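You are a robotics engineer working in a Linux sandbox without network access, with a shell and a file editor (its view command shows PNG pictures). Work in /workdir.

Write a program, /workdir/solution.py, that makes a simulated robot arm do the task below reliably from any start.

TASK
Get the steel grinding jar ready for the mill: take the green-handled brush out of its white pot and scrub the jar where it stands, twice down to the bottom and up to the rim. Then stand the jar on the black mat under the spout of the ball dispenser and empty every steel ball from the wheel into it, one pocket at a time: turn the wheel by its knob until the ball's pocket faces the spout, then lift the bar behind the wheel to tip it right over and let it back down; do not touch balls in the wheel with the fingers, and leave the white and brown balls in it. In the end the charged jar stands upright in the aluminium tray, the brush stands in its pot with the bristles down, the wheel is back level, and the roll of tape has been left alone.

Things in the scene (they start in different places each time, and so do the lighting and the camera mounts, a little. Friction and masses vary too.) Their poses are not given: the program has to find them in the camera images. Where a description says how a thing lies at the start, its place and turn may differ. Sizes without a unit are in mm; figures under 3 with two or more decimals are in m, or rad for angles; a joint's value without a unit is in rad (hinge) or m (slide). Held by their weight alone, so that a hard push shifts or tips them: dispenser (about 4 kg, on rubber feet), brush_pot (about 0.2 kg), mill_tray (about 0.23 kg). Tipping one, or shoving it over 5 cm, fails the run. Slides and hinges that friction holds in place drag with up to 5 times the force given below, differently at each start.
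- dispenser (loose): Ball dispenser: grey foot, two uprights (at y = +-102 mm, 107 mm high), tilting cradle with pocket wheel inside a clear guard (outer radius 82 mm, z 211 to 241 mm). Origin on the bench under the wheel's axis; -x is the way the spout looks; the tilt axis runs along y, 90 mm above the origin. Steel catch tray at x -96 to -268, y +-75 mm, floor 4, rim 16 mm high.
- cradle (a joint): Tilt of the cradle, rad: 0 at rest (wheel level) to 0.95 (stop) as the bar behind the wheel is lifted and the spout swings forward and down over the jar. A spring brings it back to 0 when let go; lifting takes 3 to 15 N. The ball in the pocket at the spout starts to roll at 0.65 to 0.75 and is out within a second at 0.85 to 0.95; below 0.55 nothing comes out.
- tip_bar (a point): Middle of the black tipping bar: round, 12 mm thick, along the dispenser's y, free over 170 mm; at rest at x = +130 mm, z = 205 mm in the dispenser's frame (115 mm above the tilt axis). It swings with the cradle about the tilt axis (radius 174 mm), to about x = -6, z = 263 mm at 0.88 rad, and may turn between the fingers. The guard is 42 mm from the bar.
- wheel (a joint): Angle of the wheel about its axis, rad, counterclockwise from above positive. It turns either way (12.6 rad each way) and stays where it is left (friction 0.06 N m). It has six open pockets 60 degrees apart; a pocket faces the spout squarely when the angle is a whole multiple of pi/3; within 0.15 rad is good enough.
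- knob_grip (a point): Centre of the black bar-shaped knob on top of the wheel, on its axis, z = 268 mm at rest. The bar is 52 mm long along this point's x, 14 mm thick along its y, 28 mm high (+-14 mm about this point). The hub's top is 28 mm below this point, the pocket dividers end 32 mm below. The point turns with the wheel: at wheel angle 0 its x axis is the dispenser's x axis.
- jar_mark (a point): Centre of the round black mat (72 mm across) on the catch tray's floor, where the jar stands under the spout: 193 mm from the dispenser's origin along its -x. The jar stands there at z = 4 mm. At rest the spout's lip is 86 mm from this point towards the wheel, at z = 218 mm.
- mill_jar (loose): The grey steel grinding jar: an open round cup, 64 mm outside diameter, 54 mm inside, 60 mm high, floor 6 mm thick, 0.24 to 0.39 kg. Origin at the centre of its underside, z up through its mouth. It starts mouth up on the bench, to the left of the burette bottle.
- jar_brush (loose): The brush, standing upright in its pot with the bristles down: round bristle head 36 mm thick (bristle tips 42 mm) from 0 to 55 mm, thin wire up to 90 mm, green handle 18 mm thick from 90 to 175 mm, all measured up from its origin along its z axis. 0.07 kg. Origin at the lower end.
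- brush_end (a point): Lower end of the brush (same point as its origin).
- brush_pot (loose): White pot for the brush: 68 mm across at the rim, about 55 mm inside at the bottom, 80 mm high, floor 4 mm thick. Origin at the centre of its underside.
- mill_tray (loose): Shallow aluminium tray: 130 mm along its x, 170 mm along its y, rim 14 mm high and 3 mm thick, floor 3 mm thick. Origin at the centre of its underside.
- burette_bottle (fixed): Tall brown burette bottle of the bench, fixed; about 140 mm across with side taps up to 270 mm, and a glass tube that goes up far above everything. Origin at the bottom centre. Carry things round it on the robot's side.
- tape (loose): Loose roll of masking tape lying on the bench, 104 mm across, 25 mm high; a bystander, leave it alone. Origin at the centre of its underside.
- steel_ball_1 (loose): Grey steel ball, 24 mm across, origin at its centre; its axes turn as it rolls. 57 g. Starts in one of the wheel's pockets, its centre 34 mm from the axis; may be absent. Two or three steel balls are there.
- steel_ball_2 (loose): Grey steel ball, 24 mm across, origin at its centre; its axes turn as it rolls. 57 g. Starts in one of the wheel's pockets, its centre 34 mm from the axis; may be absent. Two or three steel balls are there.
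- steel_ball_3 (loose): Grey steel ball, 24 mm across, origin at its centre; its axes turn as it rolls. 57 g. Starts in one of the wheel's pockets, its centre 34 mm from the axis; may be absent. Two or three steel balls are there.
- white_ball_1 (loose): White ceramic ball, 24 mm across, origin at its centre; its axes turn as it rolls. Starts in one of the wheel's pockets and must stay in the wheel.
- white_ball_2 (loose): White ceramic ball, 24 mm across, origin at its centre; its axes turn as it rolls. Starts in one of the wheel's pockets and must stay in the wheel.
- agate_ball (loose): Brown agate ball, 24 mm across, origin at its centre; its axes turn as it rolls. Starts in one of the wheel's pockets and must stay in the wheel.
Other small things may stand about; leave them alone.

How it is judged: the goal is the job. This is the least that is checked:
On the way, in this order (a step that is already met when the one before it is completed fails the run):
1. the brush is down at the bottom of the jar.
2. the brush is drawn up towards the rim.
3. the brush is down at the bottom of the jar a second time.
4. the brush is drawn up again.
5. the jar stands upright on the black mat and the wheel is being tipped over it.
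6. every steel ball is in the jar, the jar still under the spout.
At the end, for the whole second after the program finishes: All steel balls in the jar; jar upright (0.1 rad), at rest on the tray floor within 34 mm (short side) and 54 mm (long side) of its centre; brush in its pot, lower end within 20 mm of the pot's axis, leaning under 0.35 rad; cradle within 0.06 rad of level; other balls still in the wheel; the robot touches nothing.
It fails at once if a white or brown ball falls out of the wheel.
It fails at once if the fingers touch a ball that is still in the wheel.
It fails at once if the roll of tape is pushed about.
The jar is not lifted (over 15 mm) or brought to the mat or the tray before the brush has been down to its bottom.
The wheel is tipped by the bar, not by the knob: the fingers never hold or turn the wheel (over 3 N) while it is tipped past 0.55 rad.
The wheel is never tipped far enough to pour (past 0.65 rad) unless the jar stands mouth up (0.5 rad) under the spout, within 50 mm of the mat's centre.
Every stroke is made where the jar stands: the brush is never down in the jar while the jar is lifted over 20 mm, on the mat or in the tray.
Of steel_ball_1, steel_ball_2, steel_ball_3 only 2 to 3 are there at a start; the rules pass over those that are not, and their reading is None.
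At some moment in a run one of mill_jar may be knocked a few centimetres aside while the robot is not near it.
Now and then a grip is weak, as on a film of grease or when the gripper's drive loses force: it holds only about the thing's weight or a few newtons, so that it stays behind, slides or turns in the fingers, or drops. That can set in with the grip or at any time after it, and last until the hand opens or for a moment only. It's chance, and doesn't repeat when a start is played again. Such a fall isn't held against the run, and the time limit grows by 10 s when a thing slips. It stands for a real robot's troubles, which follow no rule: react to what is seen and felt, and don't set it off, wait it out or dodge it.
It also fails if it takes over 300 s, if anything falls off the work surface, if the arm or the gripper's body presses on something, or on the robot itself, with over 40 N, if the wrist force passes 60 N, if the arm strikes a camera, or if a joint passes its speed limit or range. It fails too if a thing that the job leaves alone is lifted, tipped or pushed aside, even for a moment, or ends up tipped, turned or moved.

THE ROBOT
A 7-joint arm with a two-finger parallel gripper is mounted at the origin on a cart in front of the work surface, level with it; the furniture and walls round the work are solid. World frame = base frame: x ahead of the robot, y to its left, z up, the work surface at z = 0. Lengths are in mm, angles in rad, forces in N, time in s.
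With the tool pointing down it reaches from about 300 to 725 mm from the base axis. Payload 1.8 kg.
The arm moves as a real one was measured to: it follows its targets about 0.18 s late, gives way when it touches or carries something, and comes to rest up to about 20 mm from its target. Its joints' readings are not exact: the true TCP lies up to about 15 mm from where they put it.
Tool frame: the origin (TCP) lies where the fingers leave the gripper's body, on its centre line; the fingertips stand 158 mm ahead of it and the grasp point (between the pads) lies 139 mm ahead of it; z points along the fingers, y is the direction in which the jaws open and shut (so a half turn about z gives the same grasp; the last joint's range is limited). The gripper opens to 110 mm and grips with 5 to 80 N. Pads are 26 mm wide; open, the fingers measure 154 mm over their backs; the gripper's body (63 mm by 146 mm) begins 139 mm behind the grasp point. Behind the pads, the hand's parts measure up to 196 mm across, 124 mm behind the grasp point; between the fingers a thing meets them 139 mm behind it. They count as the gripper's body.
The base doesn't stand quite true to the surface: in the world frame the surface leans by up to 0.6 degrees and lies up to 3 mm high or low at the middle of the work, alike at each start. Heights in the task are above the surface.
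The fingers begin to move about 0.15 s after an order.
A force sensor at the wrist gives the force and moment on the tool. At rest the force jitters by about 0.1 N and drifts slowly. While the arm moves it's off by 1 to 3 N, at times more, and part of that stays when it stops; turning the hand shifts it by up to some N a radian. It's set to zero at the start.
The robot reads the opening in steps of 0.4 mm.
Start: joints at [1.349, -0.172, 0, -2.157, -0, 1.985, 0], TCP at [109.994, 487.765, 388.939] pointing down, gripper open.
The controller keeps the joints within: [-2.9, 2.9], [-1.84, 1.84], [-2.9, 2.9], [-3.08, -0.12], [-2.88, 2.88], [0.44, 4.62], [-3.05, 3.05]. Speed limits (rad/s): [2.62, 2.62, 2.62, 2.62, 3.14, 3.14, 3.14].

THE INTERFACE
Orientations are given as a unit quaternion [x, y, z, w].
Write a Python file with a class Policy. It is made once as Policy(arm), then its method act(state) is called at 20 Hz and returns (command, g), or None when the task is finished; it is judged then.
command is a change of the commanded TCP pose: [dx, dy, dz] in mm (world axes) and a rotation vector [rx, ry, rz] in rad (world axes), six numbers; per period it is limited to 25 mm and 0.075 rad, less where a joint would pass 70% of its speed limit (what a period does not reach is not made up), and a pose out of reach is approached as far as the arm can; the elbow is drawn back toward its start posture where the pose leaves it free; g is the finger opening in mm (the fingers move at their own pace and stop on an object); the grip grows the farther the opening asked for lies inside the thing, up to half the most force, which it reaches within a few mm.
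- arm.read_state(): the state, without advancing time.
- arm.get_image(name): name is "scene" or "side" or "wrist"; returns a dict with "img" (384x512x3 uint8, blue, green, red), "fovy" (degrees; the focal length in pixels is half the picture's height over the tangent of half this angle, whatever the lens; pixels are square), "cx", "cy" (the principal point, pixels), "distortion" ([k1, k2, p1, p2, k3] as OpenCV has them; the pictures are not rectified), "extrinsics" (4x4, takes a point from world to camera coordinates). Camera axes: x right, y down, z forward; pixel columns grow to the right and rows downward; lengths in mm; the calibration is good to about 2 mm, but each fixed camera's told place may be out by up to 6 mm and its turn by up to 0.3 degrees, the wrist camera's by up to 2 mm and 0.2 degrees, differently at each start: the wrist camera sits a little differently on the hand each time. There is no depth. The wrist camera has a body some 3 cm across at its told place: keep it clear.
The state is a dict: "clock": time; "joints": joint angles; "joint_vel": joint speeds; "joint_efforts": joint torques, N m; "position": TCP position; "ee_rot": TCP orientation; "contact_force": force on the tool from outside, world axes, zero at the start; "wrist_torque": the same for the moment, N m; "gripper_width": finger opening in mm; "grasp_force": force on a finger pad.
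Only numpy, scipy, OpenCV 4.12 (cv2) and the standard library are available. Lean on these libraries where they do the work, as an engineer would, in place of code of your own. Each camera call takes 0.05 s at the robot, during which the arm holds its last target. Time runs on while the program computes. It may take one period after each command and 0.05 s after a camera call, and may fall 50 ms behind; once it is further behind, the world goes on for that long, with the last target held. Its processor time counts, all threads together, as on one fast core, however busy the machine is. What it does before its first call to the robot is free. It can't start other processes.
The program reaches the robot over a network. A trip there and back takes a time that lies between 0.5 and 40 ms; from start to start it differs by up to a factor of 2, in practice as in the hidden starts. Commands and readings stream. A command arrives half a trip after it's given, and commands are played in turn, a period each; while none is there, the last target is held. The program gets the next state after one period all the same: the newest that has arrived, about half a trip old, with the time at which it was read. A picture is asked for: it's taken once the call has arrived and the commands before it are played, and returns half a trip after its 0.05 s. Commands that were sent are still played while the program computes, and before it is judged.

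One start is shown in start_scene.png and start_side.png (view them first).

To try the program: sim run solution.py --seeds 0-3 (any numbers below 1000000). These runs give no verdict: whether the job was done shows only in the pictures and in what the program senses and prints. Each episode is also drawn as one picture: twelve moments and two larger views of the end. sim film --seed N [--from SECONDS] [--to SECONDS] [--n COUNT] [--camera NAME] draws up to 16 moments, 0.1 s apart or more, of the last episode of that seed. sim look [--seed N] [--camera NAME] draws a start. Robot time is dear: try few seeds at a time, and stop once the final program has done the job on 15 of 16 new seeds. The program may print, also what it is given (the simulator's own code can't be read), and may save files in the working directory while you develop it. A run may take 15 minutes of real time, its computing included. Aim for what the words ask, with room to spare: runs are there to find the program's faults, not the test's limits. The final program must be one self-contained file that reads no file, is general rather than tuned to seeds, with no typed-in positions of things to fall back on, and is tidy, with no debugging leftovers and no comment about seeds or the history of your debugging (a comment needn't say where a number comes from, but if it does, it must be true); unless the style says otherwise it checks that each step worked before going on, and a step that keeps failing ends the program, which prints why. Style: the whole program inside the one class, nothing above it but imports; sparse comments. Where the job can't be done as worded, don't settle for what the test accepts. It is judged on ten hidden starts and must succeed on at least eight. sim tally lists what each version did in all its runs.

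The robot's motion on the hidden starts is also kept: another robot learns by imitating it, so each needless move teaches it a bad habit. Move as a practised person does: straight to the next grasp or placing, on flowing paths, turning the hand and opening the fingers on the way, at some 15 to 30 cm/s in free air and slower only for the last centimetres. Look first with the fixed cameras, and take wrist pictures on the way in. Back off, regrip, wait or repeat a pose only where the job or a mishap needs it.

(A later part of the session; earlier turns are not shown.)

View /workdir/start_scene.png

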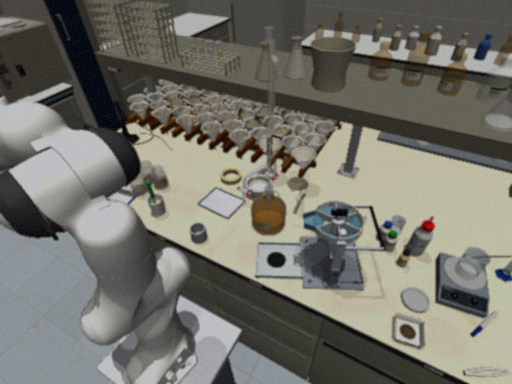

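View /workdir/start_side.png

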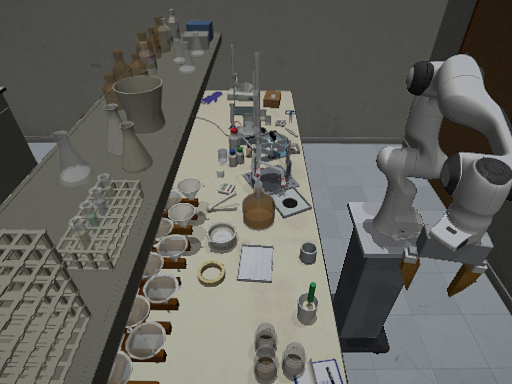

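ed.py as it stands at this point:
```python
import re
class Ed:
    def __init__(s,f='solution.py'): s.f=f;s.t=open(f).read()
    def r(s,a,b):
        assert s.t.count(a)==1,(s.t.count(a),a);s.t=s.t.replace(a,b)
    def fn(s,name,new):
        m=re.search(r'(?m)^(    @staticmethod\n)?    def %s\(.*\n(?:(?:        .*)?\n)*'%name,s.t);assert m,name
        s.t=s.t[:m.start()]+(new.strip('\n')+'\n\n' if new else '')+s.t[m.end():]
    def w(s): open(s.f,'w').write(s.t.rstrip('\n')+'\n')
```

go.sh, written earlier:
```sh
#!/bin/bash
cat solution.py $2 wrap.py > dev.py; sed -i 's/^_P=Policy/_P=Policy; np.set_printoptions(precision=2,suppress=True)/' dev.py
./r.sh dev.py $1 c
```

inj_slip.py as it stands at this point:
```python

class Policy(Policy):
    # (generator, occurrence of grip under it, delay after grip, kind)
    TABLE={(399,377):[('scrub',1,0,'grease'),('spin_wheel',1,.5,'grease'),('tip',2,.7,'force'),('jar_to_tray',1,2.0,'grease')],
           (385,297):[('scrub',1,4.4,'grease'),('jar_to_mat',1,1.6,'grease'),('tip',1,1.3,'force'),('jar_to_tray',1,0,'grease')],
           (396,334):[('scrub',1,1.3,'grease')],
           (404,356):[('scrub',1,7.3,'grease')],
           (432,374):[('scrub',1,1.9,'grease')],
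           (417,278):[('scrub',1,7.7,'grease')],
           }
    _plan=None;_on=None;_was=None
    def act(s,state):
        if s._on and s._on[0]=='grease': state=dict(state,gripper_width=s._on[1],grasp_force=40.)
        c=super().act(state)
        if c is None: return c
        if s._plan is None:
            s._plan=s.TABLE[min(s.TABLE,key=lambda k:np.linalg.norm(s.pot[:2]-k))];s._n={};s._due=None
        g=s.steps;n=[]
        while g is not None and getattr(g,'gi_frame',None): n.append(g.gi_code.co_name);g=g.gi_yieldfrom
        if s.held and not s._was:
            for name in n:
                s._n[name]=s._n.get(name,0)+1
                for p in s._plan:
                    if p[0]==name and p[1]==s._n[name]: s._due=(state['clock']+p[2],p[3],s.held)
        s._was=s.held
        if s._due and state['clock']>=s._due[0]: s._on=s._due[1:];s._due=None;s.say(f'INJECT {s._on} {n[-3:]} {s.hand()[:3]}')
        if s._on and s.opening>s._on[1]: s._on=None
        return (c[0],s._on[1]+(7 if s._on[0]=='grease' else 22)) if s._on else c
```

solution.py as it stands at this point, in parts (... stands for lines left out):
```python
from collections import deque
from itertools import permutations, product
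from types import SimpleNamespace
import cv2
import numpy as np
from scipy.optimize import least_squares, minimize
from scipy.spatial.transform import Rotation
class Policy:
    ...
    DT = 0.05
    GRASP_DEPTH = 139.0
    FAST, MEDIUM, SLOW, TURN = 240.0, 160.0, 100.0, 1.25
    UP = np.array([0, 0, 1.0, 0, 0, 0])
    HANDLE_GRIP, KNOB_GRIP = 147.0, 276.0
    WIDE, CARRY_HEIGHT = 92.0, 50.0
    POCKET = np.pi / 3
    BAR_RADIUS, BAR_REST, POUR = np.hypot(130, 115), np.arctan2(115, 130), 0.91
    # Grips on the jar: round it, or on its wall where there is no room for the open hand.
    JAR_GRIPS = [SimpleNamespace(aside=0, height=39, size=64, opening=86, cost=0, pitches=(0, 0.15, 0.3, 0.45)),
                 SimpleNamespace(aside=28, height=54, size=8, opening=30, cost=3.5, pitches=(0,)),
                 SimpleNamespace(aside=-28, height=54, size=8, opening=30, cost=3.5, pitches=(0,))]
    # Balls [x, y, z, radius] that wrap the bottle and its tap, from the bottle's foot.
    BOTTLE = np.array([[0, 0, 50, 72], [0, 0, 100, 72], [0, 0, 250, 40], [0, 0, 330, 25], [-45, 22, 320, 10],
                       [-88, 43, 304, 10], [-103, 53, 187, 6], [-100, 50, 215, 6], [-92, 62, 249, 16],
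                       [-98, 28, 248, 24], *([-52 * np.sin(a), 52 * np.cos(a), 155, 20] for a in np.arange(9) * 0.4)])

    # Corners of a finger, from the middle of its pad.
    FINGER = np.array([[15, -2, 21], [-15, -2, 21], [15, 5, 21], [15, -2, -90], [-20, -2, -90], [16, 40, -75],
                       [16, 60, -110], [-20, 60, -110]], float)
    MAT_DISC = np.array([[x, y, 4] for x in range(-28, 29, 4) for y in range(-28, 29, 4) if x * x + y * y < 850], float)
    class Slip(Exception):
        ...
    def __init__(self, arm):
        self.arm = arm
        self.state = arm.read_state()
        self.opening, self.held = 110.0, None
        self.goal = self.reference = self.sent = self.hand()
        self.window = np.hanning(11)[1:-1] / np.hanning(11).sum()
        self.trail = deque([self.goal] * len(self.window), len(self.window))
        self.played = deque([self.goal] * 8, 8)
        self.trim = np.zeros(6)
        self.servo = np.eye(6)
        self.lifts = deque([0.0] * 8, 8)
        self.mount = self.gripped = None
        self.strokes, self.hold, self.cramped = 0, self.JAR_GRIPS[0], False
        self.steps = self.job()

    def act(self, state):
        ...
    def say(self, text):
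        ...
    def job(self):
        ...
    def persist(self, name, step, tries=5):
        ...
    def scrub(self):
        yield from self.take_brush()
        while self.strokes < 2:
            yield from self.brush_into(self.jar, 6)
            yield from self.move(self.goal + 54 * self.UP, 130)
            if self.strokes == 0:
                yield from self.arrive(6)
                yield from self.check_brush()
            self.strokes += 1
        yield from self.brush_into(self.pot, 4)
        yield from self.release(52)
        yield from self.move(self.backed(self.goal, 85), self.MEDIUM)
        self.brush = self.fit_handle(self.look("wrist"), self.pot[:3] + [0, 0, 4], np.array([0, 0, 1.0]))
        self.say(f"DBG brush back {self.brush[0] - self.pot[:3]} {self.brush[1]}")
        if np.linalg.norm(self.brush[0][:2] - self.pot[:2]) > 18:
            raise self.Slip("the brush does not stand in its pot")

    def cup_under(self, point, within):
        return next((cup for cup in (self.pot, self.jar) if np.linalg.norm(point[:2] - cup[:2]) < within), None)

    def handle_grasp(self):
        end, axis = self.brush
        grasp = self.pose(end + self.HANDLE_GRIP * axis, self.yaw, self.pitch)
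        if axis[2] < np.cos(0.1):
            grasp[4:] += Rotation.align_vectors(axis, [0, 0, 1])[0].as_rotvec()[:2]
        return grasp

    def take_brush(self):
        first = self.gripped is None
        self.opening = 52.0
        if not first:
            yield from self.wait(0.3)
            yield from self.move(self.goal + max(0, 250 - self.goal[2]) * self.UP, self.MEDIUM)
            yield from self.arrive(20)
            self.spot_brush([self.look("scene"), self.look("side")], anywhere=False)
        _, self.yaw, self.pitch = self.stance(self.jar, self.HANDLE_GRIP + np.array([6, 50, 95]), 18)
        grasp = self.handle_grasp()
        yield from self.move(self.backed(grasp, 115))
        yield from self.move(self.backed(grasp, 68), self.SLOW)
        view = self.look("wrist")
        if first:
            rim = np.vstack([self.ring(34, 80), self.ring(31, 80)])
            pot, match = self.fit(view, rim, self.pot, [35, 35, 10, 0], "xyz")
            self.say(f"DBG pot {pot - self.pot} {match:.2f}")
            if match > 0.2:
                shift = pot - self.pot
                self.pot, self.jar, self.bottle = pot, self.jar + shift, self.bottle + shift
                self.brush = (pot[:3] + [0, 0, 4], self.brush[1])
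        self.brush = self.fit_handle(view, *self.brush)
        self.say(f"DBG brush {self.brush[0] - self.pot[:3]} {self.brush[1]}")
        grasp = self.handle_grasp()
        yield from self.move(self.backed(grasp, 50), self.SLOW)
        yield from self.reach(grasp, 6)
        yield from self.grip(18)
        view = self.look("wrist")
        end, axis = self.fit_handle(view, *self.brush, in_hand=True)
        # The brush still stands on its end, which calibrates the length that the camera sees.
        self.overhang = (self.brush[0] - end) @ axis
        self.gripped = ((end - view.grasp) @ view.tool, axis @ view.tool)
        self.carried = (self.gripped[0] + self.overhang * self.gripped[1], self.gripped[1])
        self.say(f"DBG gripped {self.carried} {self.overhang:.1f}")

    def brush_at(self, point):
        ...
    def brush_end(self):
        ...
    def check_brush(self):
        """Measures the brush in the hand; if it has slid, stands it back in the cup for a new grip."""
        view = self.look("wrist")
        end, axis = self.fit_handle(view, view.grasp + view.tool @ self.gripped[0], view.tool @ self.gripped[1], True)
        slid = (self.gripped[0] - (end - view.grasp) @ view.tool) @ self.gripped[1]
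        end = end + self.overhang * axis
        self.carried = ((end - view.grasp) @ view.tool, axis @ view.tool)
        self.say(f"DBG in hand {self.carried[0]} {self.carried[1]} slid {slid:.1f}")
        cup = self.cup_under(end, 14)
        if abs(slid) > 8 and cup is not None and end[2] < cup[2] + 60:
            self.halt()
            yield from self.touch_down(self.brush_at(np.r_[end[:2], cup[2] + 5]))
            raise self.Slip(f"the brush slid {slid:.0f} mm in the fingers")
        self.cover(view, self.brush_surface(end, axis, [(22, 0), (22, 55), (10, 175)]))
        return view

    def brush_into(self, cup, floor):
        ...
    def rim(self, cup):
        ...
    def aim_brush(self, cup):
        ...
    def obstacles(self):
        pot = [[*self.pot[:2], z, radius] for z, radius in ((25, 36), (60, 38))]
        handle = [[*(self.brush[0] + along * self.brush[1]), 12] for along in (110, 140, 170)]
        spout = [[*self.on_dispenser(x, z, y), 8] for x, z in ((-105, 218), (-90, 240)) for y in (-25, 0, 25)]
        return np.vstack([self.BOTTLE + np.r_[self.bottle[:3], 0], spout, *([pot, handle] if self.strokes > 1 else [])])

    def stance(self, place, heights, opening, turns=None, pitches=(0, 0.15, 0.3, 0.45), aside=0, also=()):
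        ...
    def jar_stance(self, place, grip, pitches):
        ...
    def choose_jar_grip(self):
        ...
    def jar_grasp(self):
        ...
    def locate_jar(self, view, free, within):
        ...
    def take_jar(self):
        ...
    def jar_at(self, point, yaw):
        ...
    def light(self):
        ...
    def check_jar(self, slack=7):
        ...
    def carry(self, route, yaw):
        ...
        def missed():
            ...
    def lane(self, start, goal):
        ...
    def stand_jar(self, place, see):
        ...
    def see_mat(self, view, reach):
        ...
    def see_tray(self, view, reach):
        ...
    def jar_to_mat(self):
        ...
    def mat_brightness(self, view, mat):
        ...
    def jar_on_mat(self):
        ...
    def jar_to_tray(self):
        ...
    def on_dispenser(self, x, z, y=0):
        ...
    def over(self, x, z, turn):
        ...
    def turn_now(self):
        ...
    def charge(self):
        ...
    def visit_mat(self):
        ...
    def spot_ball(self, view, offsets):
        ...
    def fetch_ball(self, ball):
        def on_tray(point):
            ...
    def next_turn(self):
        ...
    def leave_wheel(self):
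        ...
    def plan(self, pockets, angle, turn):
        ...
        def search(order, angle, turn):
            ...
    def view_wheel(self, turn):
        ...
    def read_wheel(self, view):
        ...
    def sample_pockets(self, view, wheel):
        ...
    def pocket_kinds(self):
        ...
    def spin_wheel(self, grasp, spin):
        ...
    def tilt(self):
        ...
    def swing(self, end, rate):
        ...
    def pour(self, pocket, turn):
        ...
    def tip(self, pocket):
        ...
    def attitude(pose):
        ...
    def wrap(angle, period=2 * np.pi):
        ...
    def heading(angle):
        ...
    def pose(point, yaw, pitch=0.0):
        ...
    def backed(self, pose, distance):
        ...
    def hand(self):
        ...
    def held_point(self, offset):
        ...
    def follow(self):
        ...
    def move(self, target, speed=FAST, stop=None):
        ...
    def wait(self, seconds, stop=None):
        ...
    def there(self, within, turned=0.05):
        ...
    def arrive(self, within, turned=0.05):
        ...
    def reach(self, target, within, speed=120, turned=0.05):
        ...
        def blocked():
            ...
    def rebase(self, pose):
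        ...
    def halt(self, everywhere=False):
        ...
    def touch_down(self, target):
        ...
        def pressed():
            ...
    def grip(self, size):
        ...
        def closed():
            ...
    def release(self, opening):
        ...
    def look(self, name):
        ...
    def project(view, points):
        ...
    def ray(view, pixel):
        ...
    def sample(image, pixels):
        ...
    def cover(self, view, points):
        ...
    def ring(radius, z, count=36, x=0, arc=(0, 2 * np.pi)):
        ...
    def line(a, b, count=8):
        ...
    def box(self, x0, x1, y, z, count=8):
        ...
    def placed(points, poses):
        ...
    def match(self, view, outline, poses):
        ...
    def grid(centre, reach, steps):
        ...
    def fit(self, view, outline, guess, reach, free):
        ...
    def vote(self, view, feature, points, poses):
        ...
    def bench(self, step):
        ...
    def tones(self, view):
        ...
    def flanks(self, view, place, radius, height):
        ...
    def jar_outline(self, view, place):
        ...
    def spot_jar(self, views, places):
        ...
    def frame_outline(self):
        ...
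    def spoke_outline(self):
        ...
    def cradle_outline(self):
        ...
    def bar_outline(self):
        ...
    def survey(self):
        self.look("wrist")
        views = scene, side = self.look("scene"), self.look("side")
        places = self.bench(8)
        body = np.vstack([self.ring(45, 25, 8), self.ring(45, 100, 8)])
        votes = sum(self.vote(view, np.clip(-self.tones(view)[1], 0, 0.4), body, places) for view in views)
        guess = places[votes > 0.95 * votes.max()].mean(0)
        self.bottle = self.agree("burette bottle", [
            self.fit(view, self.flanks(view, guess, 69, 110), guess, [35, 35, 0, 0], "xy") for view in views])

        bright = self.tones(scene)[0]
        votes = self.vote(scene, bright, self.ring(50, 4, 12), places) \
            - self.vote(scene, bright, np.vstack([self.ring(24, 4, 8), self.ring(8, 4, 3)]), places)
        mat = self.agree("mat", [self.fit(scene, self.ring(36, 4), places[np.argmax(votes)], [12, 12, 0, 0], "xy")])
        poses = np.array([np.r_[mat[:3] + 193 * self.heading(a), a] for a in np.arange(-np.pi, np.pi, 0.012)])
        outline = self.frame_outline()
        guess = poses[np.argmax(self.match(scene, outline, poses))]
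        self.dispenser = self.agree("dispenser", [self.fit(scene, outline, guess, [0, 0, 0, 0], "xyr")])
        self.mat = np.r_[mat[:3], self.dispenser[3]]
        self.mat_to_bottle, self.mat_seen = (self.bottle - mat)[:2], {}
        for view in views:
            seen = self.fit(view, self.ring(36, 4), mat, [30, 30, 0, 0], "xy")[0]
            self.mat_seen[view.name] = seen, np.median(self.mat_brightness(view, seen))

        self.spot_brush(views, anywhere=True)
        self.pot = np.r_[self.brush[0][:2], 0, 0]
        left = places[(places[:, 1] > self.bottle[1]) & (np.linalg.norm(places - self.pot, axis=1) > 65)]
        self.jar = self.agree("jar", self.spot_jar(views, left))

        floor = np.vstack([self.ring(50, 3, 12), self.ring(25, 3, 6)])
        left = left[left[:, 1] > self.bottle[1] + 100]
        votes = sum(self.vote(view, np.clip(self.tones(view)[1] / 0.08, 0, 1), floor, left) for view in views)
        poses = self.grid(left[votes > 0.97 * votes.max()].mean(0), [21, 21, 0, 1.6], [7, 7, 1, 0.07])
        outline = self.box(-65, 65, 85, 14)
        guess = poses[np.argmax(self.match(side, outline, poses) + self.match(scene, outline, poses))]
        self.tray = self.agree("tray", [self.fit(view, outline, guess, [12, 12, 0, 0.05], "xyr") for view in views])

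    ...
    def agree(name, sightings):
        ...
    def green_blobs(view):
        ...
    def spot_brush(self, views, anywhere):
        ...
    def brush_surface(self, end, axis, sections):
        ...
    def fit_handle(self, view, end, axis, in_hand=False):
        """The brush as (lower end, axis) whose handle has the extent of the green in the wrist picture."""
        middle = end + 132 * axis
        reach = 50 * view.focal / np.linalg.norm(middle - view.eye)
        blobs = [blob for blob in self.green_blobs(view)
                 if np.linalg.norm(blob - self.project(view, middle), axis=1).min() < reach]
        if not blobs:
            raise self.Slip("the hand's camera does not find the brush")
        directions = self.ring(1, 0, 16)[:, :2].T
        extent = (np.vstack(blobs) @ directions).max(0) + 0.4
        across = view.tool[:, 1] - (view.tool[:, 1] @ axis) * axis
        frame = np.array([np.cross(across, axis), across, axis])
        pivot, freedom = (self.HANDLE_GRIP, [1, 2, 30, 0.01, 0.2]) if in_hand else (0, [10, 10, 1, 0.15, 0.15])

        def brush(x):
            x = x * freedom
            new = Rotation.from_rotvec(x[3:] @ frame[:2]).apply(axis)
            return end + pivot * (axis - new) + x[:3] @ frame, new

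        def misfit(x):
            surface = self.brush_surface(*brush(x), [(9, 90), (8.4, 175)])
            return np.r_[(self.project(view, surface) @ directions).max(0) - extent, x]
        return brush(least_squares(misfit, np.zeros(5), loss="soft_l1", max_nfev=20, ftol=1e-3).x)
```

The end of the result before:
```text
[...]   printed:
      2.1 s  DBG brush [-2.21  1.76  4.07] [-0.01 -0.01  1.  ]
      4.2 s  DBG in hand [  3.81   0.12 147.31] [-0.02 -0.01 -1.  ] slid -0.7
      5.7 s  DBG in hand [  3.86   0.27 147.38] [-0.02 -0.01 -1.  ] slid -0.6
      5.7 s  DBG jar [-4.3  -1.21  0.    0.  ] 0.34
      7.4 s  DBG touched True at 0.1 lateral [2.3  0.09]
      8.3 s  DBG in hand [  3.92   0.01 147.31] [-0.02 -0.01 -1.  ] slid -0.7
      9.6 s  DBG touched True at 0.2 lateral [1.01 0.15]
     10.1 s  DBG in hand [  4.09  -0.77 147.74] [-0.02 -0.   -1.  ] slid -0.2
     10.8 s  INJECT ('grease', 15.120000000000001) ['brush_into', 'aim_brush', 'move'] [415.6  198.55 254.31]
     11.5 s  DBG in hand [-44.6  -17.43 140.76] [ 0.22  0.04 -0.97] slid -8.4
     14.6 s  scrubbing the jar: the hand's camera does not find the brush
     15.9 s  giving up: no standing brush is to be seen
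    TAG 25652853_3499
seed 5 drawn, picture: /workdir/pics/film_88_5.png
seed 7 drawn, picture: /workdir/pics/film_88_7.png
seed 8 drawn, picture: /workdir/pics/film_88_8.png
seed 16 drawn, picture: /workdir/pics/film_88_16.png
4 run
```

```bash
cd /workdir && sim film --seed 16 --from 4.7 --to 7.0 --n 8 --camera side;  sim film --seed 7 --from 10.7 --to 13.0 --n 8 --camera side; python3 -c "
import cv2,numpy as np,glob,os
f=sorted(glob.glob('pics/part*'),key=os.path.getmtime)[-2:]
o=[]
for n in f:
    a=cv2.imread(n);o.append(np.hstack([cv2.resize(a[300*(i//3)+130:300*(i//3)+300,400*(i%3)+170:400*(i%3)+295],None,fx=2,fy=2,interpolation=cv2.INTER_CUBIC) for i in range(8)]))
cv2.imwrite('w.png',np.vstack(o))"
```

View /workdir/w.png

View /workdir/pics/film_88_7.png

```text
picture: /workdir/pics/part_7_16.png
picture: /workdir/pics/part_8_7.png
```

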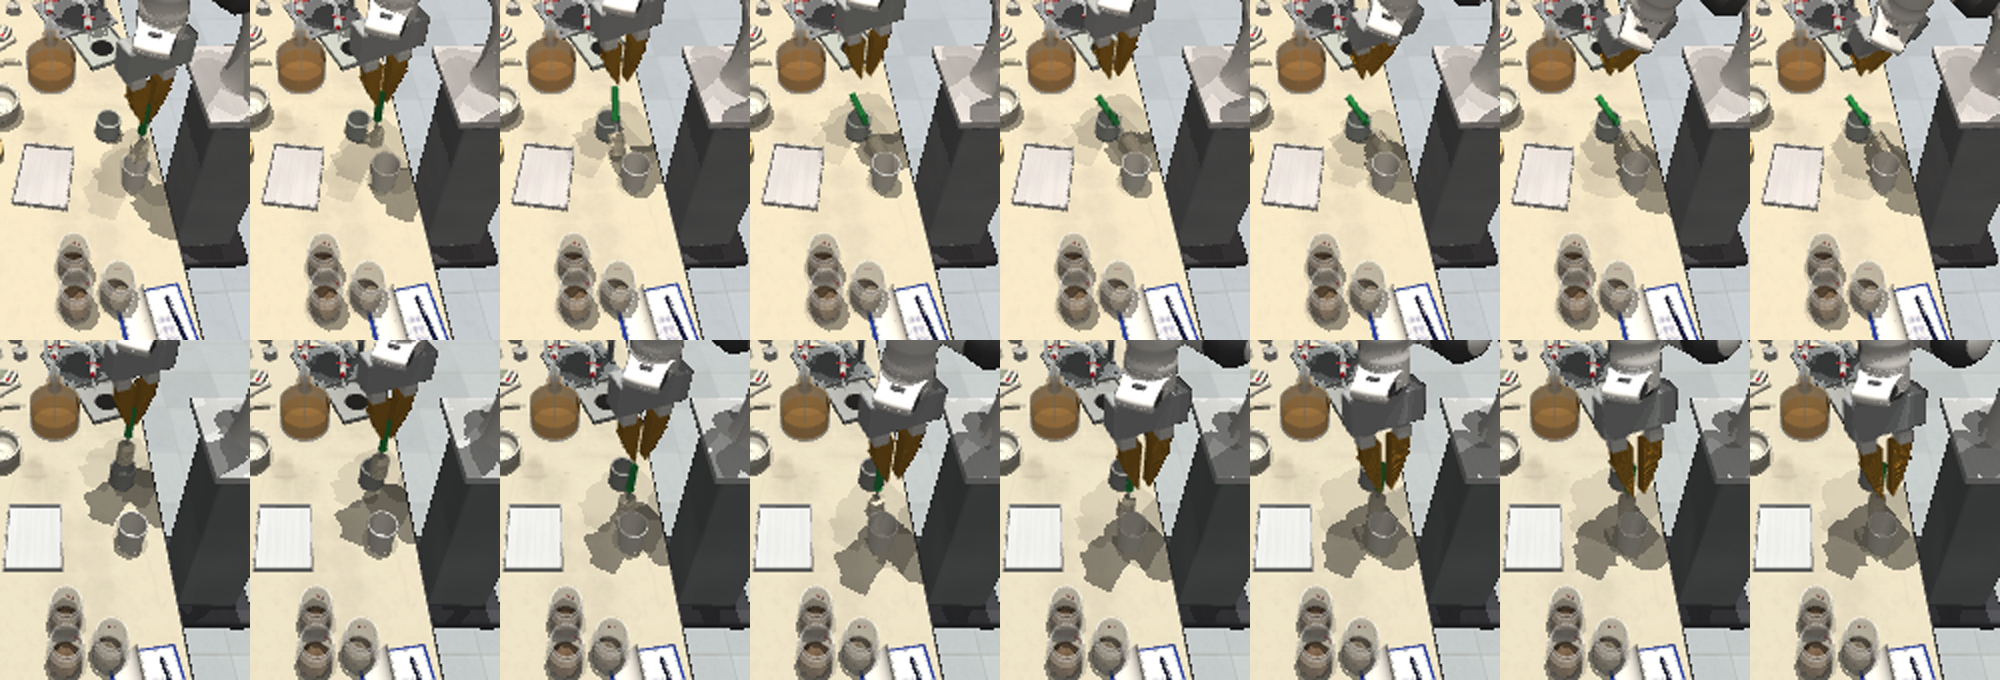

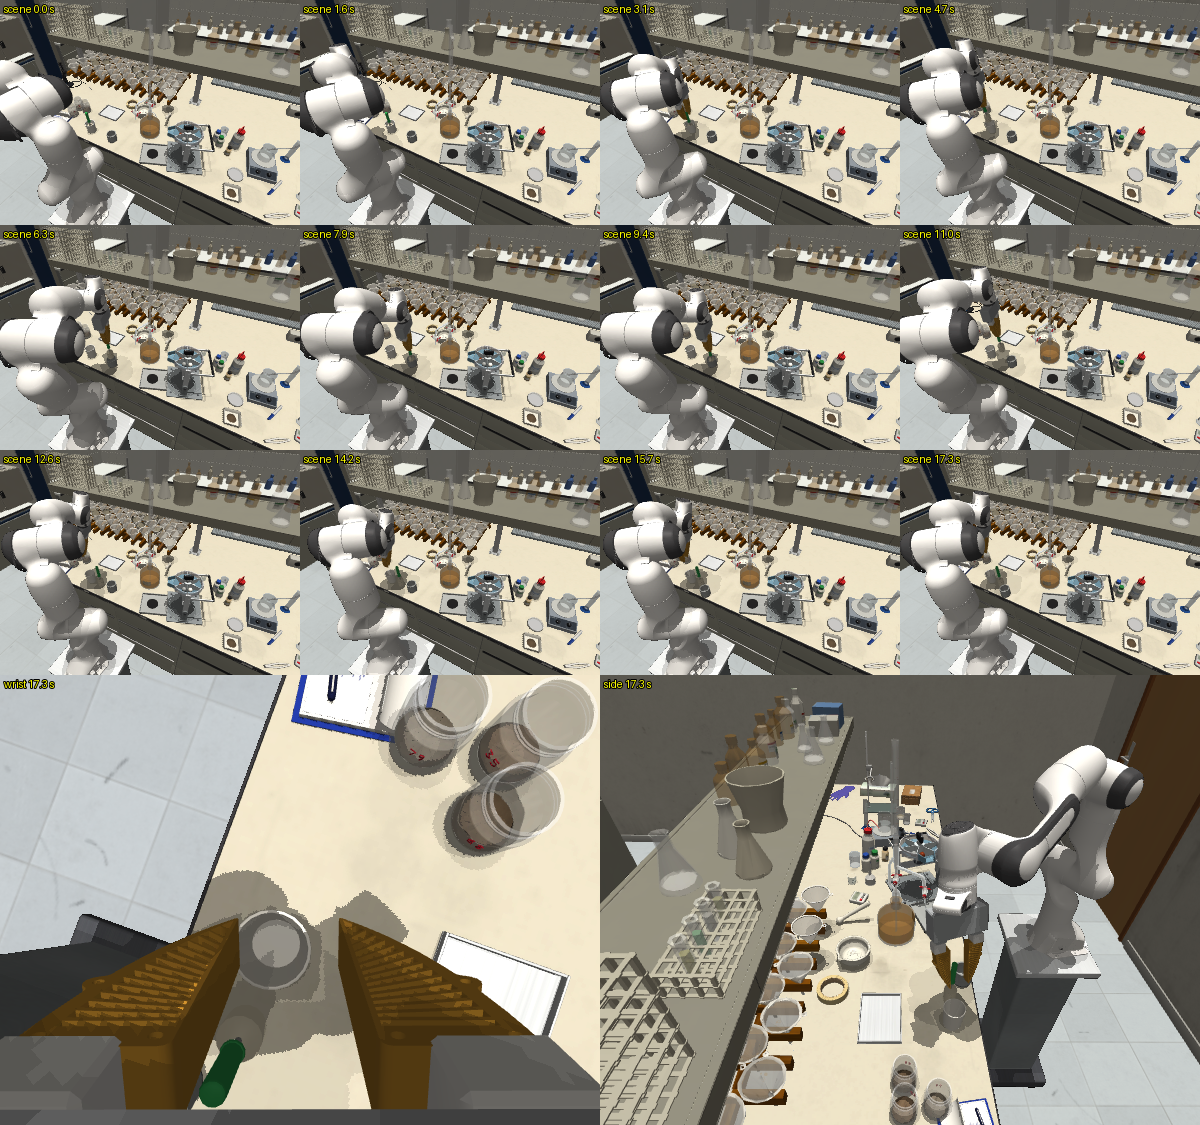

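```bash
cd /workdir && cat > e6.py <<'E'
from ed import Ed
e=Ed()
e.r('''        yield from self.take_brush()
        while self.strokes < 2:
''','''        lengthwise = yield from self.take_brush()
        while self.strokes < 2 and lengthwise:
''')
e.r('''        self.brush = self.fit_handle(self.look("wrist"), self.pot[:3] + [0, 0, 4], np.array([0, 0, 1.0]))
''','''        if not lengthwise:
            raise self.Slip("the brush was picked up askew and needs a new grip")
        self.brush = self.fit_handle(self.look("wrist"), self.pot[:3] + [0, 0, 4], np.array([0, 0, 1.0]))
''')
e.fn('cup_under','')
e.r('''        cup = self.cup_under(end, 14)
        if abs(slid)''','''        if abs(slid) > 55 or self.carried[1] @ self.gripped[1] < np.cos(0.35):
            raise self.Slip("the brush has left its place in the fingers")
        cup = next((cup for cup in (self.pot, self.jar) if np.linalg.norm(end[:2] - cup[:2]) < 14), None)
        if abs(slid)''')
e.fn('take_brush','''
    def find_brush(self):
        """Lets go, rises and measures the brush wherever it has come to rest."""
        yield from self.release(self.WIDE)
        spot = self.hand()[:3]
        yield from self.move(self.goal + max(0, 240 - self.goal[2]) * self.UP, self.MEDIUM)
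        spot = self.pot[:3] if spot[2] < 120 else spot
        for across in (0, 110, -110):
            yaw = self.dispenser[3] + np.pi
            yield from self.move(self.pose(np.r_[min(spot[0], 420), max(spot[1] + across - 70, 190), 370], yaw))
            yield from self.arrive(8)
            brush = self.fit_loose_brush(self.look("wrist"), self.look("side"))
            if brush:
                return brush
        raise RuntimeError("the brush is not to be seen")

    def slant_stance(self):
        """Yaw and pitch for a fallen brush: the hand leans half as far, and as far the other way to stand it up."""
        end, axis = self.brush
        middle, lean = end + self.HANDLE_GRIP * axis, np.arccos(axis[2])
        toward, leans = np.arctan2(middle[1], middle[0]), np.array([max(lean - 0.95, 0), lean / 2])
        cups = [[*cup[:2], self.rim(cup) - 20, 36] for cup in (self.pot, self.jar)]
        options = []
        for sign in (1, -1):
            yaw = toward + self.wrap(np.arctan2(sign * axis[1], sign * axis[0]) - toward)
            options.append(self.stance(middle, [15, 60], 40, yaw - self.dispenser[3] - [np.pi], sign * leans, also=cups))
        return min(options)[1:]

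    def take_brush(self):
        """Grips the handle; True if the fingers lie along it, as scrubbing needs."""
        first = self.gripped is None
        if not first:
            self.brush = yield from self.find_brush()
        self.opening, lengthwise = 52.0, self.brush[1][2] > np.cos(0.4)
        cup = self.jar if lengthwise else self.pot
        _, self.yaw, self.pitch = self.stance(cup, self.HANDLE_GRIP + np.array([6, 50, 95]), 18)
        slant = None if lengthwise else self.slant_stance()
        grasp = self.handle_grasp(slant)
        if slant:
            yield from self.move(np.r_[grasp[:2], 280, grasp[3:]])
        yield from self.move(self.backed(grasp, 115))
        yield from self.move(self.backed(grasp, 68), self.SLOW)
        view = self.look("wrist")
        if first:
            self.see_pot(view)
        self.brush = self.fit_handle(view, *self.brush)
        self.say(f"DBG brush {self.brush[0] - self.pot[:3]} {self.brush[1]}")
        grasp = self.handle_grasp(slant)
        yield from self.move(self.backed(grasp, 50), self.SLOW)
        if grasp[2] > self.pot[2] + 32:
            yield from self.reach(grasp, 6)
        else:
            self.opening = 40.0
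            yield from self.reach(np.r_[grasp[:2], self.pot[2] + 40, grasp[3:]], 6)
            yield from self.touch_down(np.r_[grasp[:2], self.pot[2] + 24, grasp[3:]])
        yield from self.grip(18)
        view = self.look("wrist")
        end, axis = self.fit_handle(view, *self.brush, in_hand=True)
        # The brush still stands on its end, which calibrates the length that the camera sees.
        self.overhang = (self.brush[0] - end) @ axis
        self.gripped = ((end - view.grasp) @ view.tool, axis @ view.tool)
        self.carried = (self.gripped[0] + self.overhang * self.gripped[1], self.gripped[1])
        self.say(f"DBG gripped {self.carried} {self.overhang:.1f}")
        if slant:
            yield from self.move(np.r_[self.goal[:2], 240, self.goal[3:]], self.MEDIUM)
        return lengthwise

    def see_pot(self, view):
        """Measures the pot from the hand, and with it how the arm's readings differ from the fixed cameras."""
        pot, match = self.fit(view, np.vstack([self.ring(34, 80), self.ring(31, 80)]), self.pot, [35, 35, 10, 0], "xyz")
        self.say(f"DBG pot {pot - self.pot} {match:.2f}")
        if match > 0.2:
            self.shift = pot - self.pot
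            self.pot, self.jar, self.bottle = pot, self.jar + self.shift, self.bottle + self.shift
            self.brush = (pot[:3] + [0, 0, 4], self.brush[1])
''')
e.fn('handle_grasp','''
    def handle_grasp(self, slant):
        end, axis = self.brush
        grasp = self.pose(end + self.HANDLE_GRIP * axis, *(slant or (self.yaw, self.pitch)))
        if not slant and axis[2] < np.cos(0.1):
            grasp[4:] += Rotation.align_vectors(axis, [0, 0, 1])[0].as_rotvec()[:2]
        return grasp
''')
e.r("self.JAR_GRIPS[0], False\n","self.JAR_GRIPS[0], False\n        self.shift = np.zeros(4)\n")
e.r("self.spot_brush(views, anywhere=True)","self.spot_brush(views)")
e.fn('spot_brush','''
    def handle_sightings(self, view, height):
        """Size in mm, place if at this height, and outline of each green blob to the left of the bottle."""
        sightings = []
        for blob in self.green_blobs(view):
            ray = self.ray(view, blob.mean(0))
            middle = view.eye + ray * (height - view.eye[2]) / ray[2]
            if middle[1] > self.bottle[1] and np.hypot(*middle[:2]) < 760:
                sightings.append((len(blob) * np.linalg.norm(middle - view.eye) / view.focal, middle, blob))
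        return sorted(sightings, key=lambda sighting: -sighting[0])

    def spot_brush(self, views):
        """Takes the largest green blob for the handle of the standing brush."""
        sightings = [sighting for view in views for sighting in self.handle_sightings(view, 136)]
        if not sightings:
            raise RuntimeError("no standing brush is to be seen")
        best = max(sightings, key=lambda sighting: sighting[0])[1]
        middle = np.mean([seen for _, seen, _ in sightings if np.linalg.norm(seen - best) < 25], axis=0)
        self.brush = (np.r_[middle[:2], 4], np.array([0, 0, 1.0]))

    def handle_misfit(self, view, blob, end, axis):
        """How far the handle's extent in the picture differs from the blob's, in 16 directions."""
        directions = self.ring(1, 0, 16)[:, :2].T
        surface = self.project(view, self.brush_surface(end, axis, [(9, 90), (8.4, 175)]))
        return (surface @ directions).max(0) - (blob @ directions).max(0) - 0.4

    def fit_loose_brush(self, wrist, side):
        """The brush as (lower end, axis) at any lean, with its head on the bench; None if it is not seen whole."""
        side.eye = side.eye + self.shift[:3]
        seen = [(view, *sighting[1:]) for view in (wrist, side) for sighting in self.handle_sightings(view, 60)[:1]]
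        if not seen or seen[0][0] is not wrist:
            return None

        def brush(x):
            axis = Rotation.from_rotvec([x[3], x[4], 0]).apply([0, 0, 1])
            return x[:3] - 132 * axis, axis

        def misfit(x):
            end, axis = brush(x)
            return np.r_[np.hstack([self.handle_misfit(view, blob, end, axis) / (1 if view is wrist else 3)
                                    for view, _, blob in seen]), end[2] - self.pot[2] - 4 - 15 * np.hypot(*axis[:2])]

        def head_match(end, axis):
            across = np.cross(axis, wrist.eye - end)
            across /= np.linalg.norm(across)
            return max(self.match(wrist, np.vstack([self.line(end + side * radius * across + low * axis,
                                                              end + side * radius * across + high * axis)
                                                    for side in (-1, 1)]), np.zeros(4))[0]
                       for radius, low, high in ((18, 0, 55), (20, 0, 55), (1.5, 55, 90)))
        fits = [least_squares(misfit, np.r_[seen[0][1], lean * self.heading(a)[:2]], loss="soft_l1", max_nfev=25,
                              x_scale=[1, 1, 1, 0.01, 0.01], ftol=1e-2)
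                for lean, a in product((0.5, 1.5), np.arange(4) * np.pi / 2)]
        best = min(fits, key=lambda fit: fit.cost - 10 * head_match(*brush(fit.x)))
        self.say(f"DBG loose {brush(best.x)} {[(round(f.cost, 1), round(head_match(*brush(f.x)), 2)) for f in fits]}")
        return brush(best.x) if np.abs(best.fun[:16]).max() < 3 else None
''')
e.r('''        directions = self.ring(1, 0, 16)[:, :2].T
        extent = (np.vstack(blobs) @ directions).max(0) + 0.4
''','')
e.r('''        pivot, freedom = (self.HANDLE_GRIP, [1, 2, 30, 0.01, 0.2]) if in_hand else (0, [10, 10, 1, 0.15, 0.15])
''','''        pivot, freedom = (self.HANDLE_GRIP, [1, 2, 30, 0.01, 0.2]) if in_hand else (0, [10, 10, 1, 0.15, 0.15])
        if axis[2] < 0.9 and not in_hand:
            pivot, freedom = self.HANDLE_GRIP, [2, 10, 10, 0.1, 0.03]
''')
e.r('''        def misfit(x):
            surface = self.brush_surface(*brush(x), [(9, 90), (8.4, 175)])
            return np.r_[(self.project(view, surface) @ directions).max(0) - extent, x]
''','''        def misfit(x):
            return np.r_[self.handle_misfit(view, np.vstack(blobs), *brush(x)), x]
''')
e.r("[0, 0, 330, 25], [-45","[0, 0, 330, 25], [-45")
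e.r('''        spout = [[''','''        tube = [[*self.bottle[:2], z, 40] for z in (400, 470)]
        spout = [[''')
e.r('''        return np.vstack([self.BOTTLE + np.r_[self.bottle[:3], 0], spout, *([pot, handle] if self.strokes > 1 else [])])
''','''        return np.vstack([self.BOTTLE + np.r_[self.bottle[:3], 0], tube, spout, *([pot, handle] if self.scrubbed else [])])
''')
e.r('''            raise self.Slip("the brush does not stand in its pot")
''','''            raise self.Slip("the brush does not stand in its pot")
        self.scrubbed = True
''')
e.r("self.strokes, self.hold, self.cramped = 0, self.JAR_GRIPS[0], False","self.strokes, self.scrubbed = 0, False\n        self.hold, self.cramped = self.JAR_GRIPS[0], False")
e.w()
E
python3 e6.py; python3 - <<'E'
t=open('/workdir/inj_slip.py').read()
t=t.replace("if s._on and s._on[0]=='grease': state","if s._on and s._on[0]=='grease' and s._on[1]<17 and s._on[1]>13 and s.hand()[2]>225 and state['clock']>s._t0+.3: s._on=None\n        if s._on and s._on[0]=='grease': state").replace("s._due=None;s.say","s._due=None;s._t0=state['clock'];s.say")
t=t.replace("        if c is None: return c\n","        if c is None or getattr(s,'scrubbed',0) and len(s._plan)==1: return None\n")
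open('/workdir/inj_slip.py','w').write(t)
E
./go.sh 16,7,10,18 inj_slip.py
```

```text
seed 16: ran (34.05 s, 0.8 s of it while the program computed)
  peaks (forces smoothed over 0.04 s; joint_speed as a share of its limit): {'wrist_N': 7.36, 'joint_speed': 0.56}
  printed:
      0.0 s  DBG stance [1.93 0.  ] wanted 1.93 gap 119 cost 0.0
      2.1 s  DBG pot [11.44 -9.31  3.38  0.  ] 0.71
      2.1 s  DBG brush [-3.    6.59  4.08] [-0.01 -0.01  1.  ]
      3.5 s  DBG grip 15.1 40
      3.5 s  DBG gripped (array([  4.69,  -0.52, 148.19]), array([-0.02, -0.  , -1.  ])) 3.9
      4.2 s  DBG in hand [  4.31  -0.99 147.68] [-0.02  0.   -1.  ] slid -0.5
      4.8 s  INJECT ('grease', 15.120000000000001) ['brush_into', 'aim_brush', 'move'] [410.95 322.95 257.53]
      5.1 s  scrubbing the jar: the grip gave way
      6.3 s  DBG loose (array([445.12, 277.32,  20.32]), array([ 0.03, -0.84,  0.55])) [(np.float64(2.4), np.float64(0.53)), (np.float64(2.4), np.float64(0.53)), (np.float64(41.4), np.float64(0.03)), (np.float64(2.4), np.float64(0.53)), (np.float64(2.4), np.float64(0.53)), (np.float64(239.3), np.float64(0.13)), (np.float64(41.3), np.float64(0.03)), (np.float64(238.9), np.float64(0.08))]
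      6.3 s  DBG stance [1.93 0.  ] wanted 1.93 gap 278 cost 0.0
      6.3 s  DBG stance [-1.53  0.04] wanted 1.93 gap 20 cost 3.6
      6.3 s  DBG stance [ 1.61 -0.04] wanted 1.93 gap 20 cost 0.5
      7.6 s  DBG brush [ 31.75 -48.16  19.4 ] [ 0.04 -0.85  0.53]
      9.1 s  DBG grip 15.1 40
      9.1 s  DBG gripped (array([124.77,  -2.1 ,  78.29]), array([-0.85,  0.01, -0.52])) 2.4
     10.9 s  DBG in hand [124.65  -1.98  78.67] [-0.85  0.01 -0.52] slid 0.1
     11.6 s  DBG in hand [124.54  -2.17  78.53] [-0.85  0.01 -0.52] slid -0.1
     13.8 s  DBG touched True at 7.5 lateral [ 0.17 -1.77]
     14.5 s  scrubbing the jar: the brush was picked up askew and needs a new grip
     16.7 s  DBG loose (array([424.89, 296.92,   9.9 ]), array([-0.1 ,  0.13,  0.99])) [(np.float64(16.5), np.float64(0.09)), (np.float64(16.4), np.float64(0.12)), (np.float64(16.3), np.float64(-0.11)), (np.float64(16.4), np.float64(-0.17)), (np.float64(309.1), np.float64(0.01)), (np.float64(321.0), np.float64(-0.02)), (np.float64(16.4), np.float64(0.16)), (np.float64(315.0), np.float64(0.03))]
     18.0 s  DBG loose (array([418.99, 274.53,  12.71]), array([-0.07,  0.35,  0.93])) [(np.float64(19.1), np.float64(-0.01)), (np.float64(19.1), np.float64(-0.07)), (np.float64(19.1), np.float64(0.18)), (np.float64(19.1), np.float64(0.17)), (np.float64(94.4), np.float64(0.36)), (np.float64(293.3), np.float64(0.0)), (np.float64(19.0), np.float64(0.01)), (np.float64(19.1), np.float64(-0.1))]
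     19.7 s  DBG loose (array([412.43, 303.67,   7.84]), array([0.01, 0.02, 1.  ])) [(np.float64(4.5), np.float64(0.24)), (np.float64(4.5), np.float64(0.24)), (np.float64(2.0), np.float64(0.84)), (np.float64(4.5), np.float64(0.24)), (np.float64(251.8), np.float64(0.03)), (np.float64(269.6), np.float64(-0.2)), (np.float64(259.7), np.float64(0.05)), (np.float64(195.5), np.float64(-0.29))]
     19.7 s  DBG stance [1.93 0.  ] wanted 1.93 gap 119 cost 0.0
     21.1 s  DBG brush [  4.48 -17.6    4.37] [-0.01 -0.01  1.  ]
     22.5 s  DBG grip 15.1 40
     22.5 s  DBG gripped (array([  3.62,  -0.43, 148.73]), array([-0.03, -0.  , -1.  ])) 6.5
     23.2 s  DBG in hand [  3.71  -0.66 148.39] [-0.03 -0.   -1.  ] slid -0.3
     24.5 s  DBG in hand [  3.71  -0.82 148.44] [-0.03 -0.   -1.  ] slid -0.3
     24.5 s  DBG near 0.41 far 0.41
     24.5 s  DBG jar [-6.93  5.62  0.    0.  ] 0.41
     26.0 s  DBG touched True at 0.6 lateral [ 3.   -1.81]
     26.8 s  DBG in hand [  3.68  -0.98 148.45] [-0.03  0.   -1.  ] slid -0.3
     28.1 s  DBG touched True at 0.5 lateral [0.59 0.15]
     28.7 s  DBG in hand [  3.7   -0.97 148.32] [-0.03 -0.   -1.  ] slid -0.4
     29.9 s  DBG in hand [  3.95  -0.75 148.26] [-0.03 -0.   -1.  ] slid -0.5
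     31.9 s  DBG touched True at 1.1 lateral [0.54 0.56]
     32.7 s  DBG brush back [1.2  0.8  4.18] [-0.01 -0.    1.  ]
     32.7 s  DBG stance [1.93 0.  ] wanted 1.93 gap 63 cost 0.0
    TAG 26059672_3638
seed 7: ran (20.17 s, 0.25 s of it while the program computed)
  peaks (forces smoothed over 0.04 s; joint_speed as a share of its limit): {'wrist_N': 10.5, 'joint_speed': 0.29}
  printed:
      0.0 s  DBG stance [1.91 0.  ] wanted 1.91 gap 120 cost 0.0
      2.1 s  DBG pot [13.51 -6.46  4.47  0.  ] 0.61
      2.1 s  DBG brush [-2.11  1.91  4.08] [-0.01 -0.01  1.  ]
      3.5 s  DBG grip 15.1 40
      3.5 s  DBG gripped (array([  3.93,   0.26, 147.99]), array([-0.02, -0.01, -1.  ])) 3.7
      4.2 s  DBG in hand [  4.09  -0.73 147.88] [-0.02 -0.   -1.  ] slid -0.1
      5.7 s  DBG in hand [  3.9    0.02 147.48] [-0.02 -0.01 -1.  ] slid -0.5
      5.7 s  DBG near 0.38 far 0.38
      5.7 s  DBG jar [-3.68 -1.15  0.    0.  ] 0.38
      7.4 s  DBG touched True at 0.0 lateral [2.18 0.31]
      8.3 s  DBG in hand [  4.07   0.08 147.44] [-0.02 -0.01 -1.  ] slid -0.5
      9.5 s  DBG touched True at 0.1 lateral [0.57 0.07]
     10.1 s  DBG in hand [  3.9    0.01 147.39] [-0.02 -0.01 -1.  ] slid -0.6
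     10.8 s  INJECT ('grease', 15.120000000000001) ['brush_into', 'aim_brush', 'move'] [414.96 207.21 255.89]
     11.2 s  scrubbing the jar: the grip gave way
     12.4 s  DBG loose (array([418.88, 275.52,   9.33]), array([-0.04, -0.06,  1.  ])) [(np.float64(8.4), np.float64(-0.14)), (np.float64(8.4), np.float64(-0.14)), (np.float64(8.4), np.float64(-0.14)), (np.float64(2.7), np.float64(0.49)), (np.float64(205.1), np.float64(0.33)), (np.float64(242.7), np.float64(0.02)), (np.float64(8.4), np.float64(-0.14)), (np.float64(239.7), np.float64(0.01))]
     12.4 s  DBG stance [1.91 0.  ] wanted 1.91 gap 121 cost 0.0
     13.5 s  DBG brush [ -0.52 -73.74   4.98] [-0.05 -0.01  1.  ]
     15.0 s  DBG grip 15.1 40
     15.0 s  DBG gripped (array([ -0.22,   0.93, 148.7 ]), array([-0.01, -0.01, -1.  ])) 4.0
     15.5 s  DBG in hand [ -0.19   0.47 148.72] [-0.01 -0.01 -1.  ] slid 0.0
     16.4 s  DBG in hand [ -0.58   0.4  149.18] [-0.   -0.01 -1.  ] slid 0.5
     18.1 s  DBG touched True at 4.4 lateral [1.72 1.3 ]
     18.8 s  DBG brush back [2.6  1.92 4.21] [-0.01 -0.01  1.  ]
     18.8 s  DBG stance [1.91 0.  ] wanted 1.91 gap 84 cost 0.0
    TAG 26037473_3641
seed 10: ran (38.18 s, 1.15 s of it while the program computed)
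  peaks (forces smoothed over 0.04 s; joint_speed as a share of its limit): {'wrist_N': 34.41, 'joint_speed': 0.53}
  printed:
      0.0 s  DBG stance [1.89 0.  ] wanted 1.89 gap 34 cost 0.0
      2.2 s  DBG pot [  8.42 -13.67   3.01   0.  ] 0.55
      2.2 s  DBG brush [-2.19 -0.51  4.07] [-0.01 -0.01  1.  ]
      3.7 s  DBG grip 15.1 40
      3.7 s  DBG gripped (array([  4.46,  -0.59, 147.73]), array([-0.02, -0.01, -1.  ])) 4.0
      4.4 s  DBG in hand [  4.44  -0.84 146.72] [-0.02 -0.01 -1.  ] slid -1.0
      5.6 s  INJECT ('grease', 15.120000000000001) ['brush_into', 'aim_brush', 'move'] [436.7  225.39 262.32]
      5.9 s  scrubbing the jar: the grip gave way
      7.4 s  DBG loose (array([466.58, 141.74,  21.94]), array([ 0.8 , -0.59, -0.05])) [(np.float64(58.7), np.float64(0.52)), (np.float64(58.7), np.float64(0.53)), (np.float64(58.9), np.float64(0.53)), (np.float64(8.1), np.float64(0.12)), (np.float64(11.9), np.float64(0.43)), (np.float64(5.1), np.float64(0.47)), (np.float64(9.2), np.float64(0.14)), (np.float64(8.1), np.float64(0.12))]
      7.4 s  DBG stance [1.89 0.  ] wanted 1.89 gap 294 cost 0.0
      7.4 s  DBG stance [-0.64  0.67] wanted 1.89 gap -62 cost 29.8
      7.4 s  DBG stance [ 2.51 -0.67] wanted 1.89 gap -62 cost 27.9
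     10.0 s  DBG brush [  12.69 -224.7    17.75] [ 0.82 -0.57 -0.05]
     10.8 s  scrubbing the jar: the hand met something on its way in
     14.4 s  DBG loose (array([462.91, 139.88,  21.96]), array([ 0.81, -0.58, -0.04])) [(np.float64(34.9), np.float64(0.52)), (np.float64(34.9), np.float64(0.52)), (np.float64(3.1), np.float64(0.17)), (np.float64(3.1), np.float64(0.17)), (np.float64(2.4), np.float64(0.55)), (np.float64(2.4), np.float64(0.55)), (np.float64(3.8), np.float64(0.18)), (np.float64(3.1), np.float64(0.17))]
     14.4 s  DBG stance [1.89 0.  ] wanted 1.89 gap 294 cost 0.0
     14.4 s  DBG stance [-0.62  0.67] wanted 1.89 gap -62 cost 29.8
     14.4 s  DBG stance [ 2.52 -0.67] wanted 1.89 gap -62 cost 27.9
     17.0 s  DBG brush [  14.13 -224.36   18.53] [ 0.82 -0.58 -0.04]
     17.9 s  scrubbing the jar: the hand met something on its way in
     21.9 s  DBG loose (array([462.5 , 140.97,  21.96]), array([ 0.81, -0.58, -0.04])) [(np.float64(26.1), np.float64(0.4)), (np.float64(26.1), np.float64(0.4)), (np.float64(1.9), np.float64(0.56)), (np.float64(2.7), np.float64(0.0)), (np.float64(1.9), np.float64(0.56)), (np.float64(1.9), np.float64(0.56)), (np.float64(4.4), np.float64(-0.0)), (np.float64(2.7), np.float64(0.0))]
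     21.9 s  DBG stance [1.89 0.  ] wanted 1.89 gap 294 cost 0.0
     21.9 s  DBG stance [-0.62  0.66] wanted 1.89 gap -62 cost 29.7
     21.9 s  DBG stance [ 2.52 -0.66] wanted 1.89 gap -62 cost 27.9
     24.8 s  DBG brush [  14.51 -223.42   18.96] [ 0.82 -0.58 -0.04]
     25.8 s  scrubbing the jar: the hand met something on its way in
     29.8 s  DBG loose (array([462.41, 140.42,  22.  ]), array([ 0.81, -0.58, -0.04])) [(np.float64(26.7), np.float64(0.43)), (np.float64(26.7), np.float64(0.43)), (np.float64(1.8), np.float64(0.57)), (np.float64(3.0), np.float64(0.0)), (np.float64(1.8), np.float64(0.57)), (np.float64(1.8), np.float64(0.57)), (np.float64(3.8), np.float64(0.0)), (np.float64(3.0), np.float64(0.0))]
     29.8 s  DBG stance [1.89 0.  ] wanted 1.89 gap 294 cost 0.0
     29.8 s  DBG stance [-0.62  0.66] wanted 1.89 gap -62 cost 29.8
     29.8 s  DBG stance [ 2.52 -0.66] wanted 1.89 gap -62 cost 27.9
     32.6 s  DBG brush [  15.08 -222.46   20.35] [ 0.81 -0.58 -0.05]
     36.9 s  DBG grip 7.2 0
     36.9 s  scrubbing the jar: the fingers closed to 7 mm on a thing of 18 mm
     36.9 s  giving up: scrubbing the jar failed 5 times
    TAG 26055158_3642
seed 18: ran (18.24 s, 0.27 s of it while the program computed)
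  peaks (forces smoothed over 0.04 s; joint_speed as a share of its limit): {'wrist_N': 8.33, 'joint_speed': 0.27}
  printed:
      0.0 s  DBG stance [1.88 0.  ] wanted 1.88 gap 45 cost 0.0
      2.3 s  DBG pot [  8.58 -11.41   1.02   0.  ] 0.65
      2.3 s  DBG brush [1.79 6.16 4.1 ] [-0.01 -0.02  1.  ]
      3.7 s  DBG grip 15.1 40
      3.7 s  DBG gripped (array([  7.62,  -0.2 , 147.48]), array([-0.04, -0.  , -1.  ])) 3.4
      4.4 s  DBG in hand [  7.48  -0.47 147.17] [-0.04  0.   -1.  ] slid -0.3
      5.8 s  DBG in hand [  7.3   -0.59 147.56] [-0.04  0.   -1.  ] slid 0.1
      5.8 s  DBG near 0.38 far 0.38
      5.8 s  DBG jar [1.44 1.81 0.   0.  ] 0.38
      7.6 s  DBG touched True at 0.0 lateral [1.86 0.5 ]
      8.4 s  DBG in hand [  7.37  -0.46 147.3 ] [-0.04  0.   -1.  ] slid -0.2
      9.7 s  DBG touched True at 0.3 lateral [ 0.51 -0.18]
     10.3 s  DBG in hand [  7.61  -0.53 147.26] [-0.04  0.   -1.  ] slid -0.2
     11.4 s  INJECT ('grease', 15.120000000000001) ['brush_into', 'aim_brush', 'move'] [444.85 223.42 262.19]
     11.6 s  DBG in hand [  8.32  -0.81 147.83] [-0.04  0.   -1.  ] slid 0.4
     11.8 s  scrubbing the jar: the grip gave way
     13.1 s  DBG loose (array([411.59, 258.42,   5.44]), array([0.03, 0.01, 1.  ])) [(np.float64(2.4), np.float64(0.47)), (np.float64(1.9), np.float64(0.06)), (np.float64(1.9), np.float64(0.06)), (np.float64(2.0), np.float64(0.92)), (np.float64(270.6), np.float64(0.01)), (np.float64(282.3), np.float64(0.01)), (np.float64(266.4), np.float64(0.01)), (np.float64(133.6), np.float64(-0.26))]
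     13.1 s  DBG stance [1.88 0.  ] wanted 1.88 gap 46 cost 0.0
     14.3 s  DBG brush [-2.05  0.89  4.04] [-0.01  0.    1.  ]
     15.7 s  DBG grip 15.1 40
     15.7 s  DBG gripped (array([ -1.84,  -0.54, 148.66]), array([-0.,  0., -1.])) -3.7
     16.1 s  DBG touched True at -0.0 lateral [-3.43  2.12]
     16.9 s  DBG brush back [-1.77  2.35  4.29] [-0.01 -0.02  1.  ]
     16.9 s  DBG stance [1.78 0.  ] wanted 1.88 gap 20 cost 0.1
    TAG 26039182_3643
seed 7 drawn, picture: /workdir/pics/film_92_7.png
seed 10 drawn, picture: /workdir/pics/film_92_10.png
seed 16 drawn, picture: /workdir/pics/film_92_16.png
seed 18 drawn, picture: /workdir/pics/film_92_18.png
4 run
```

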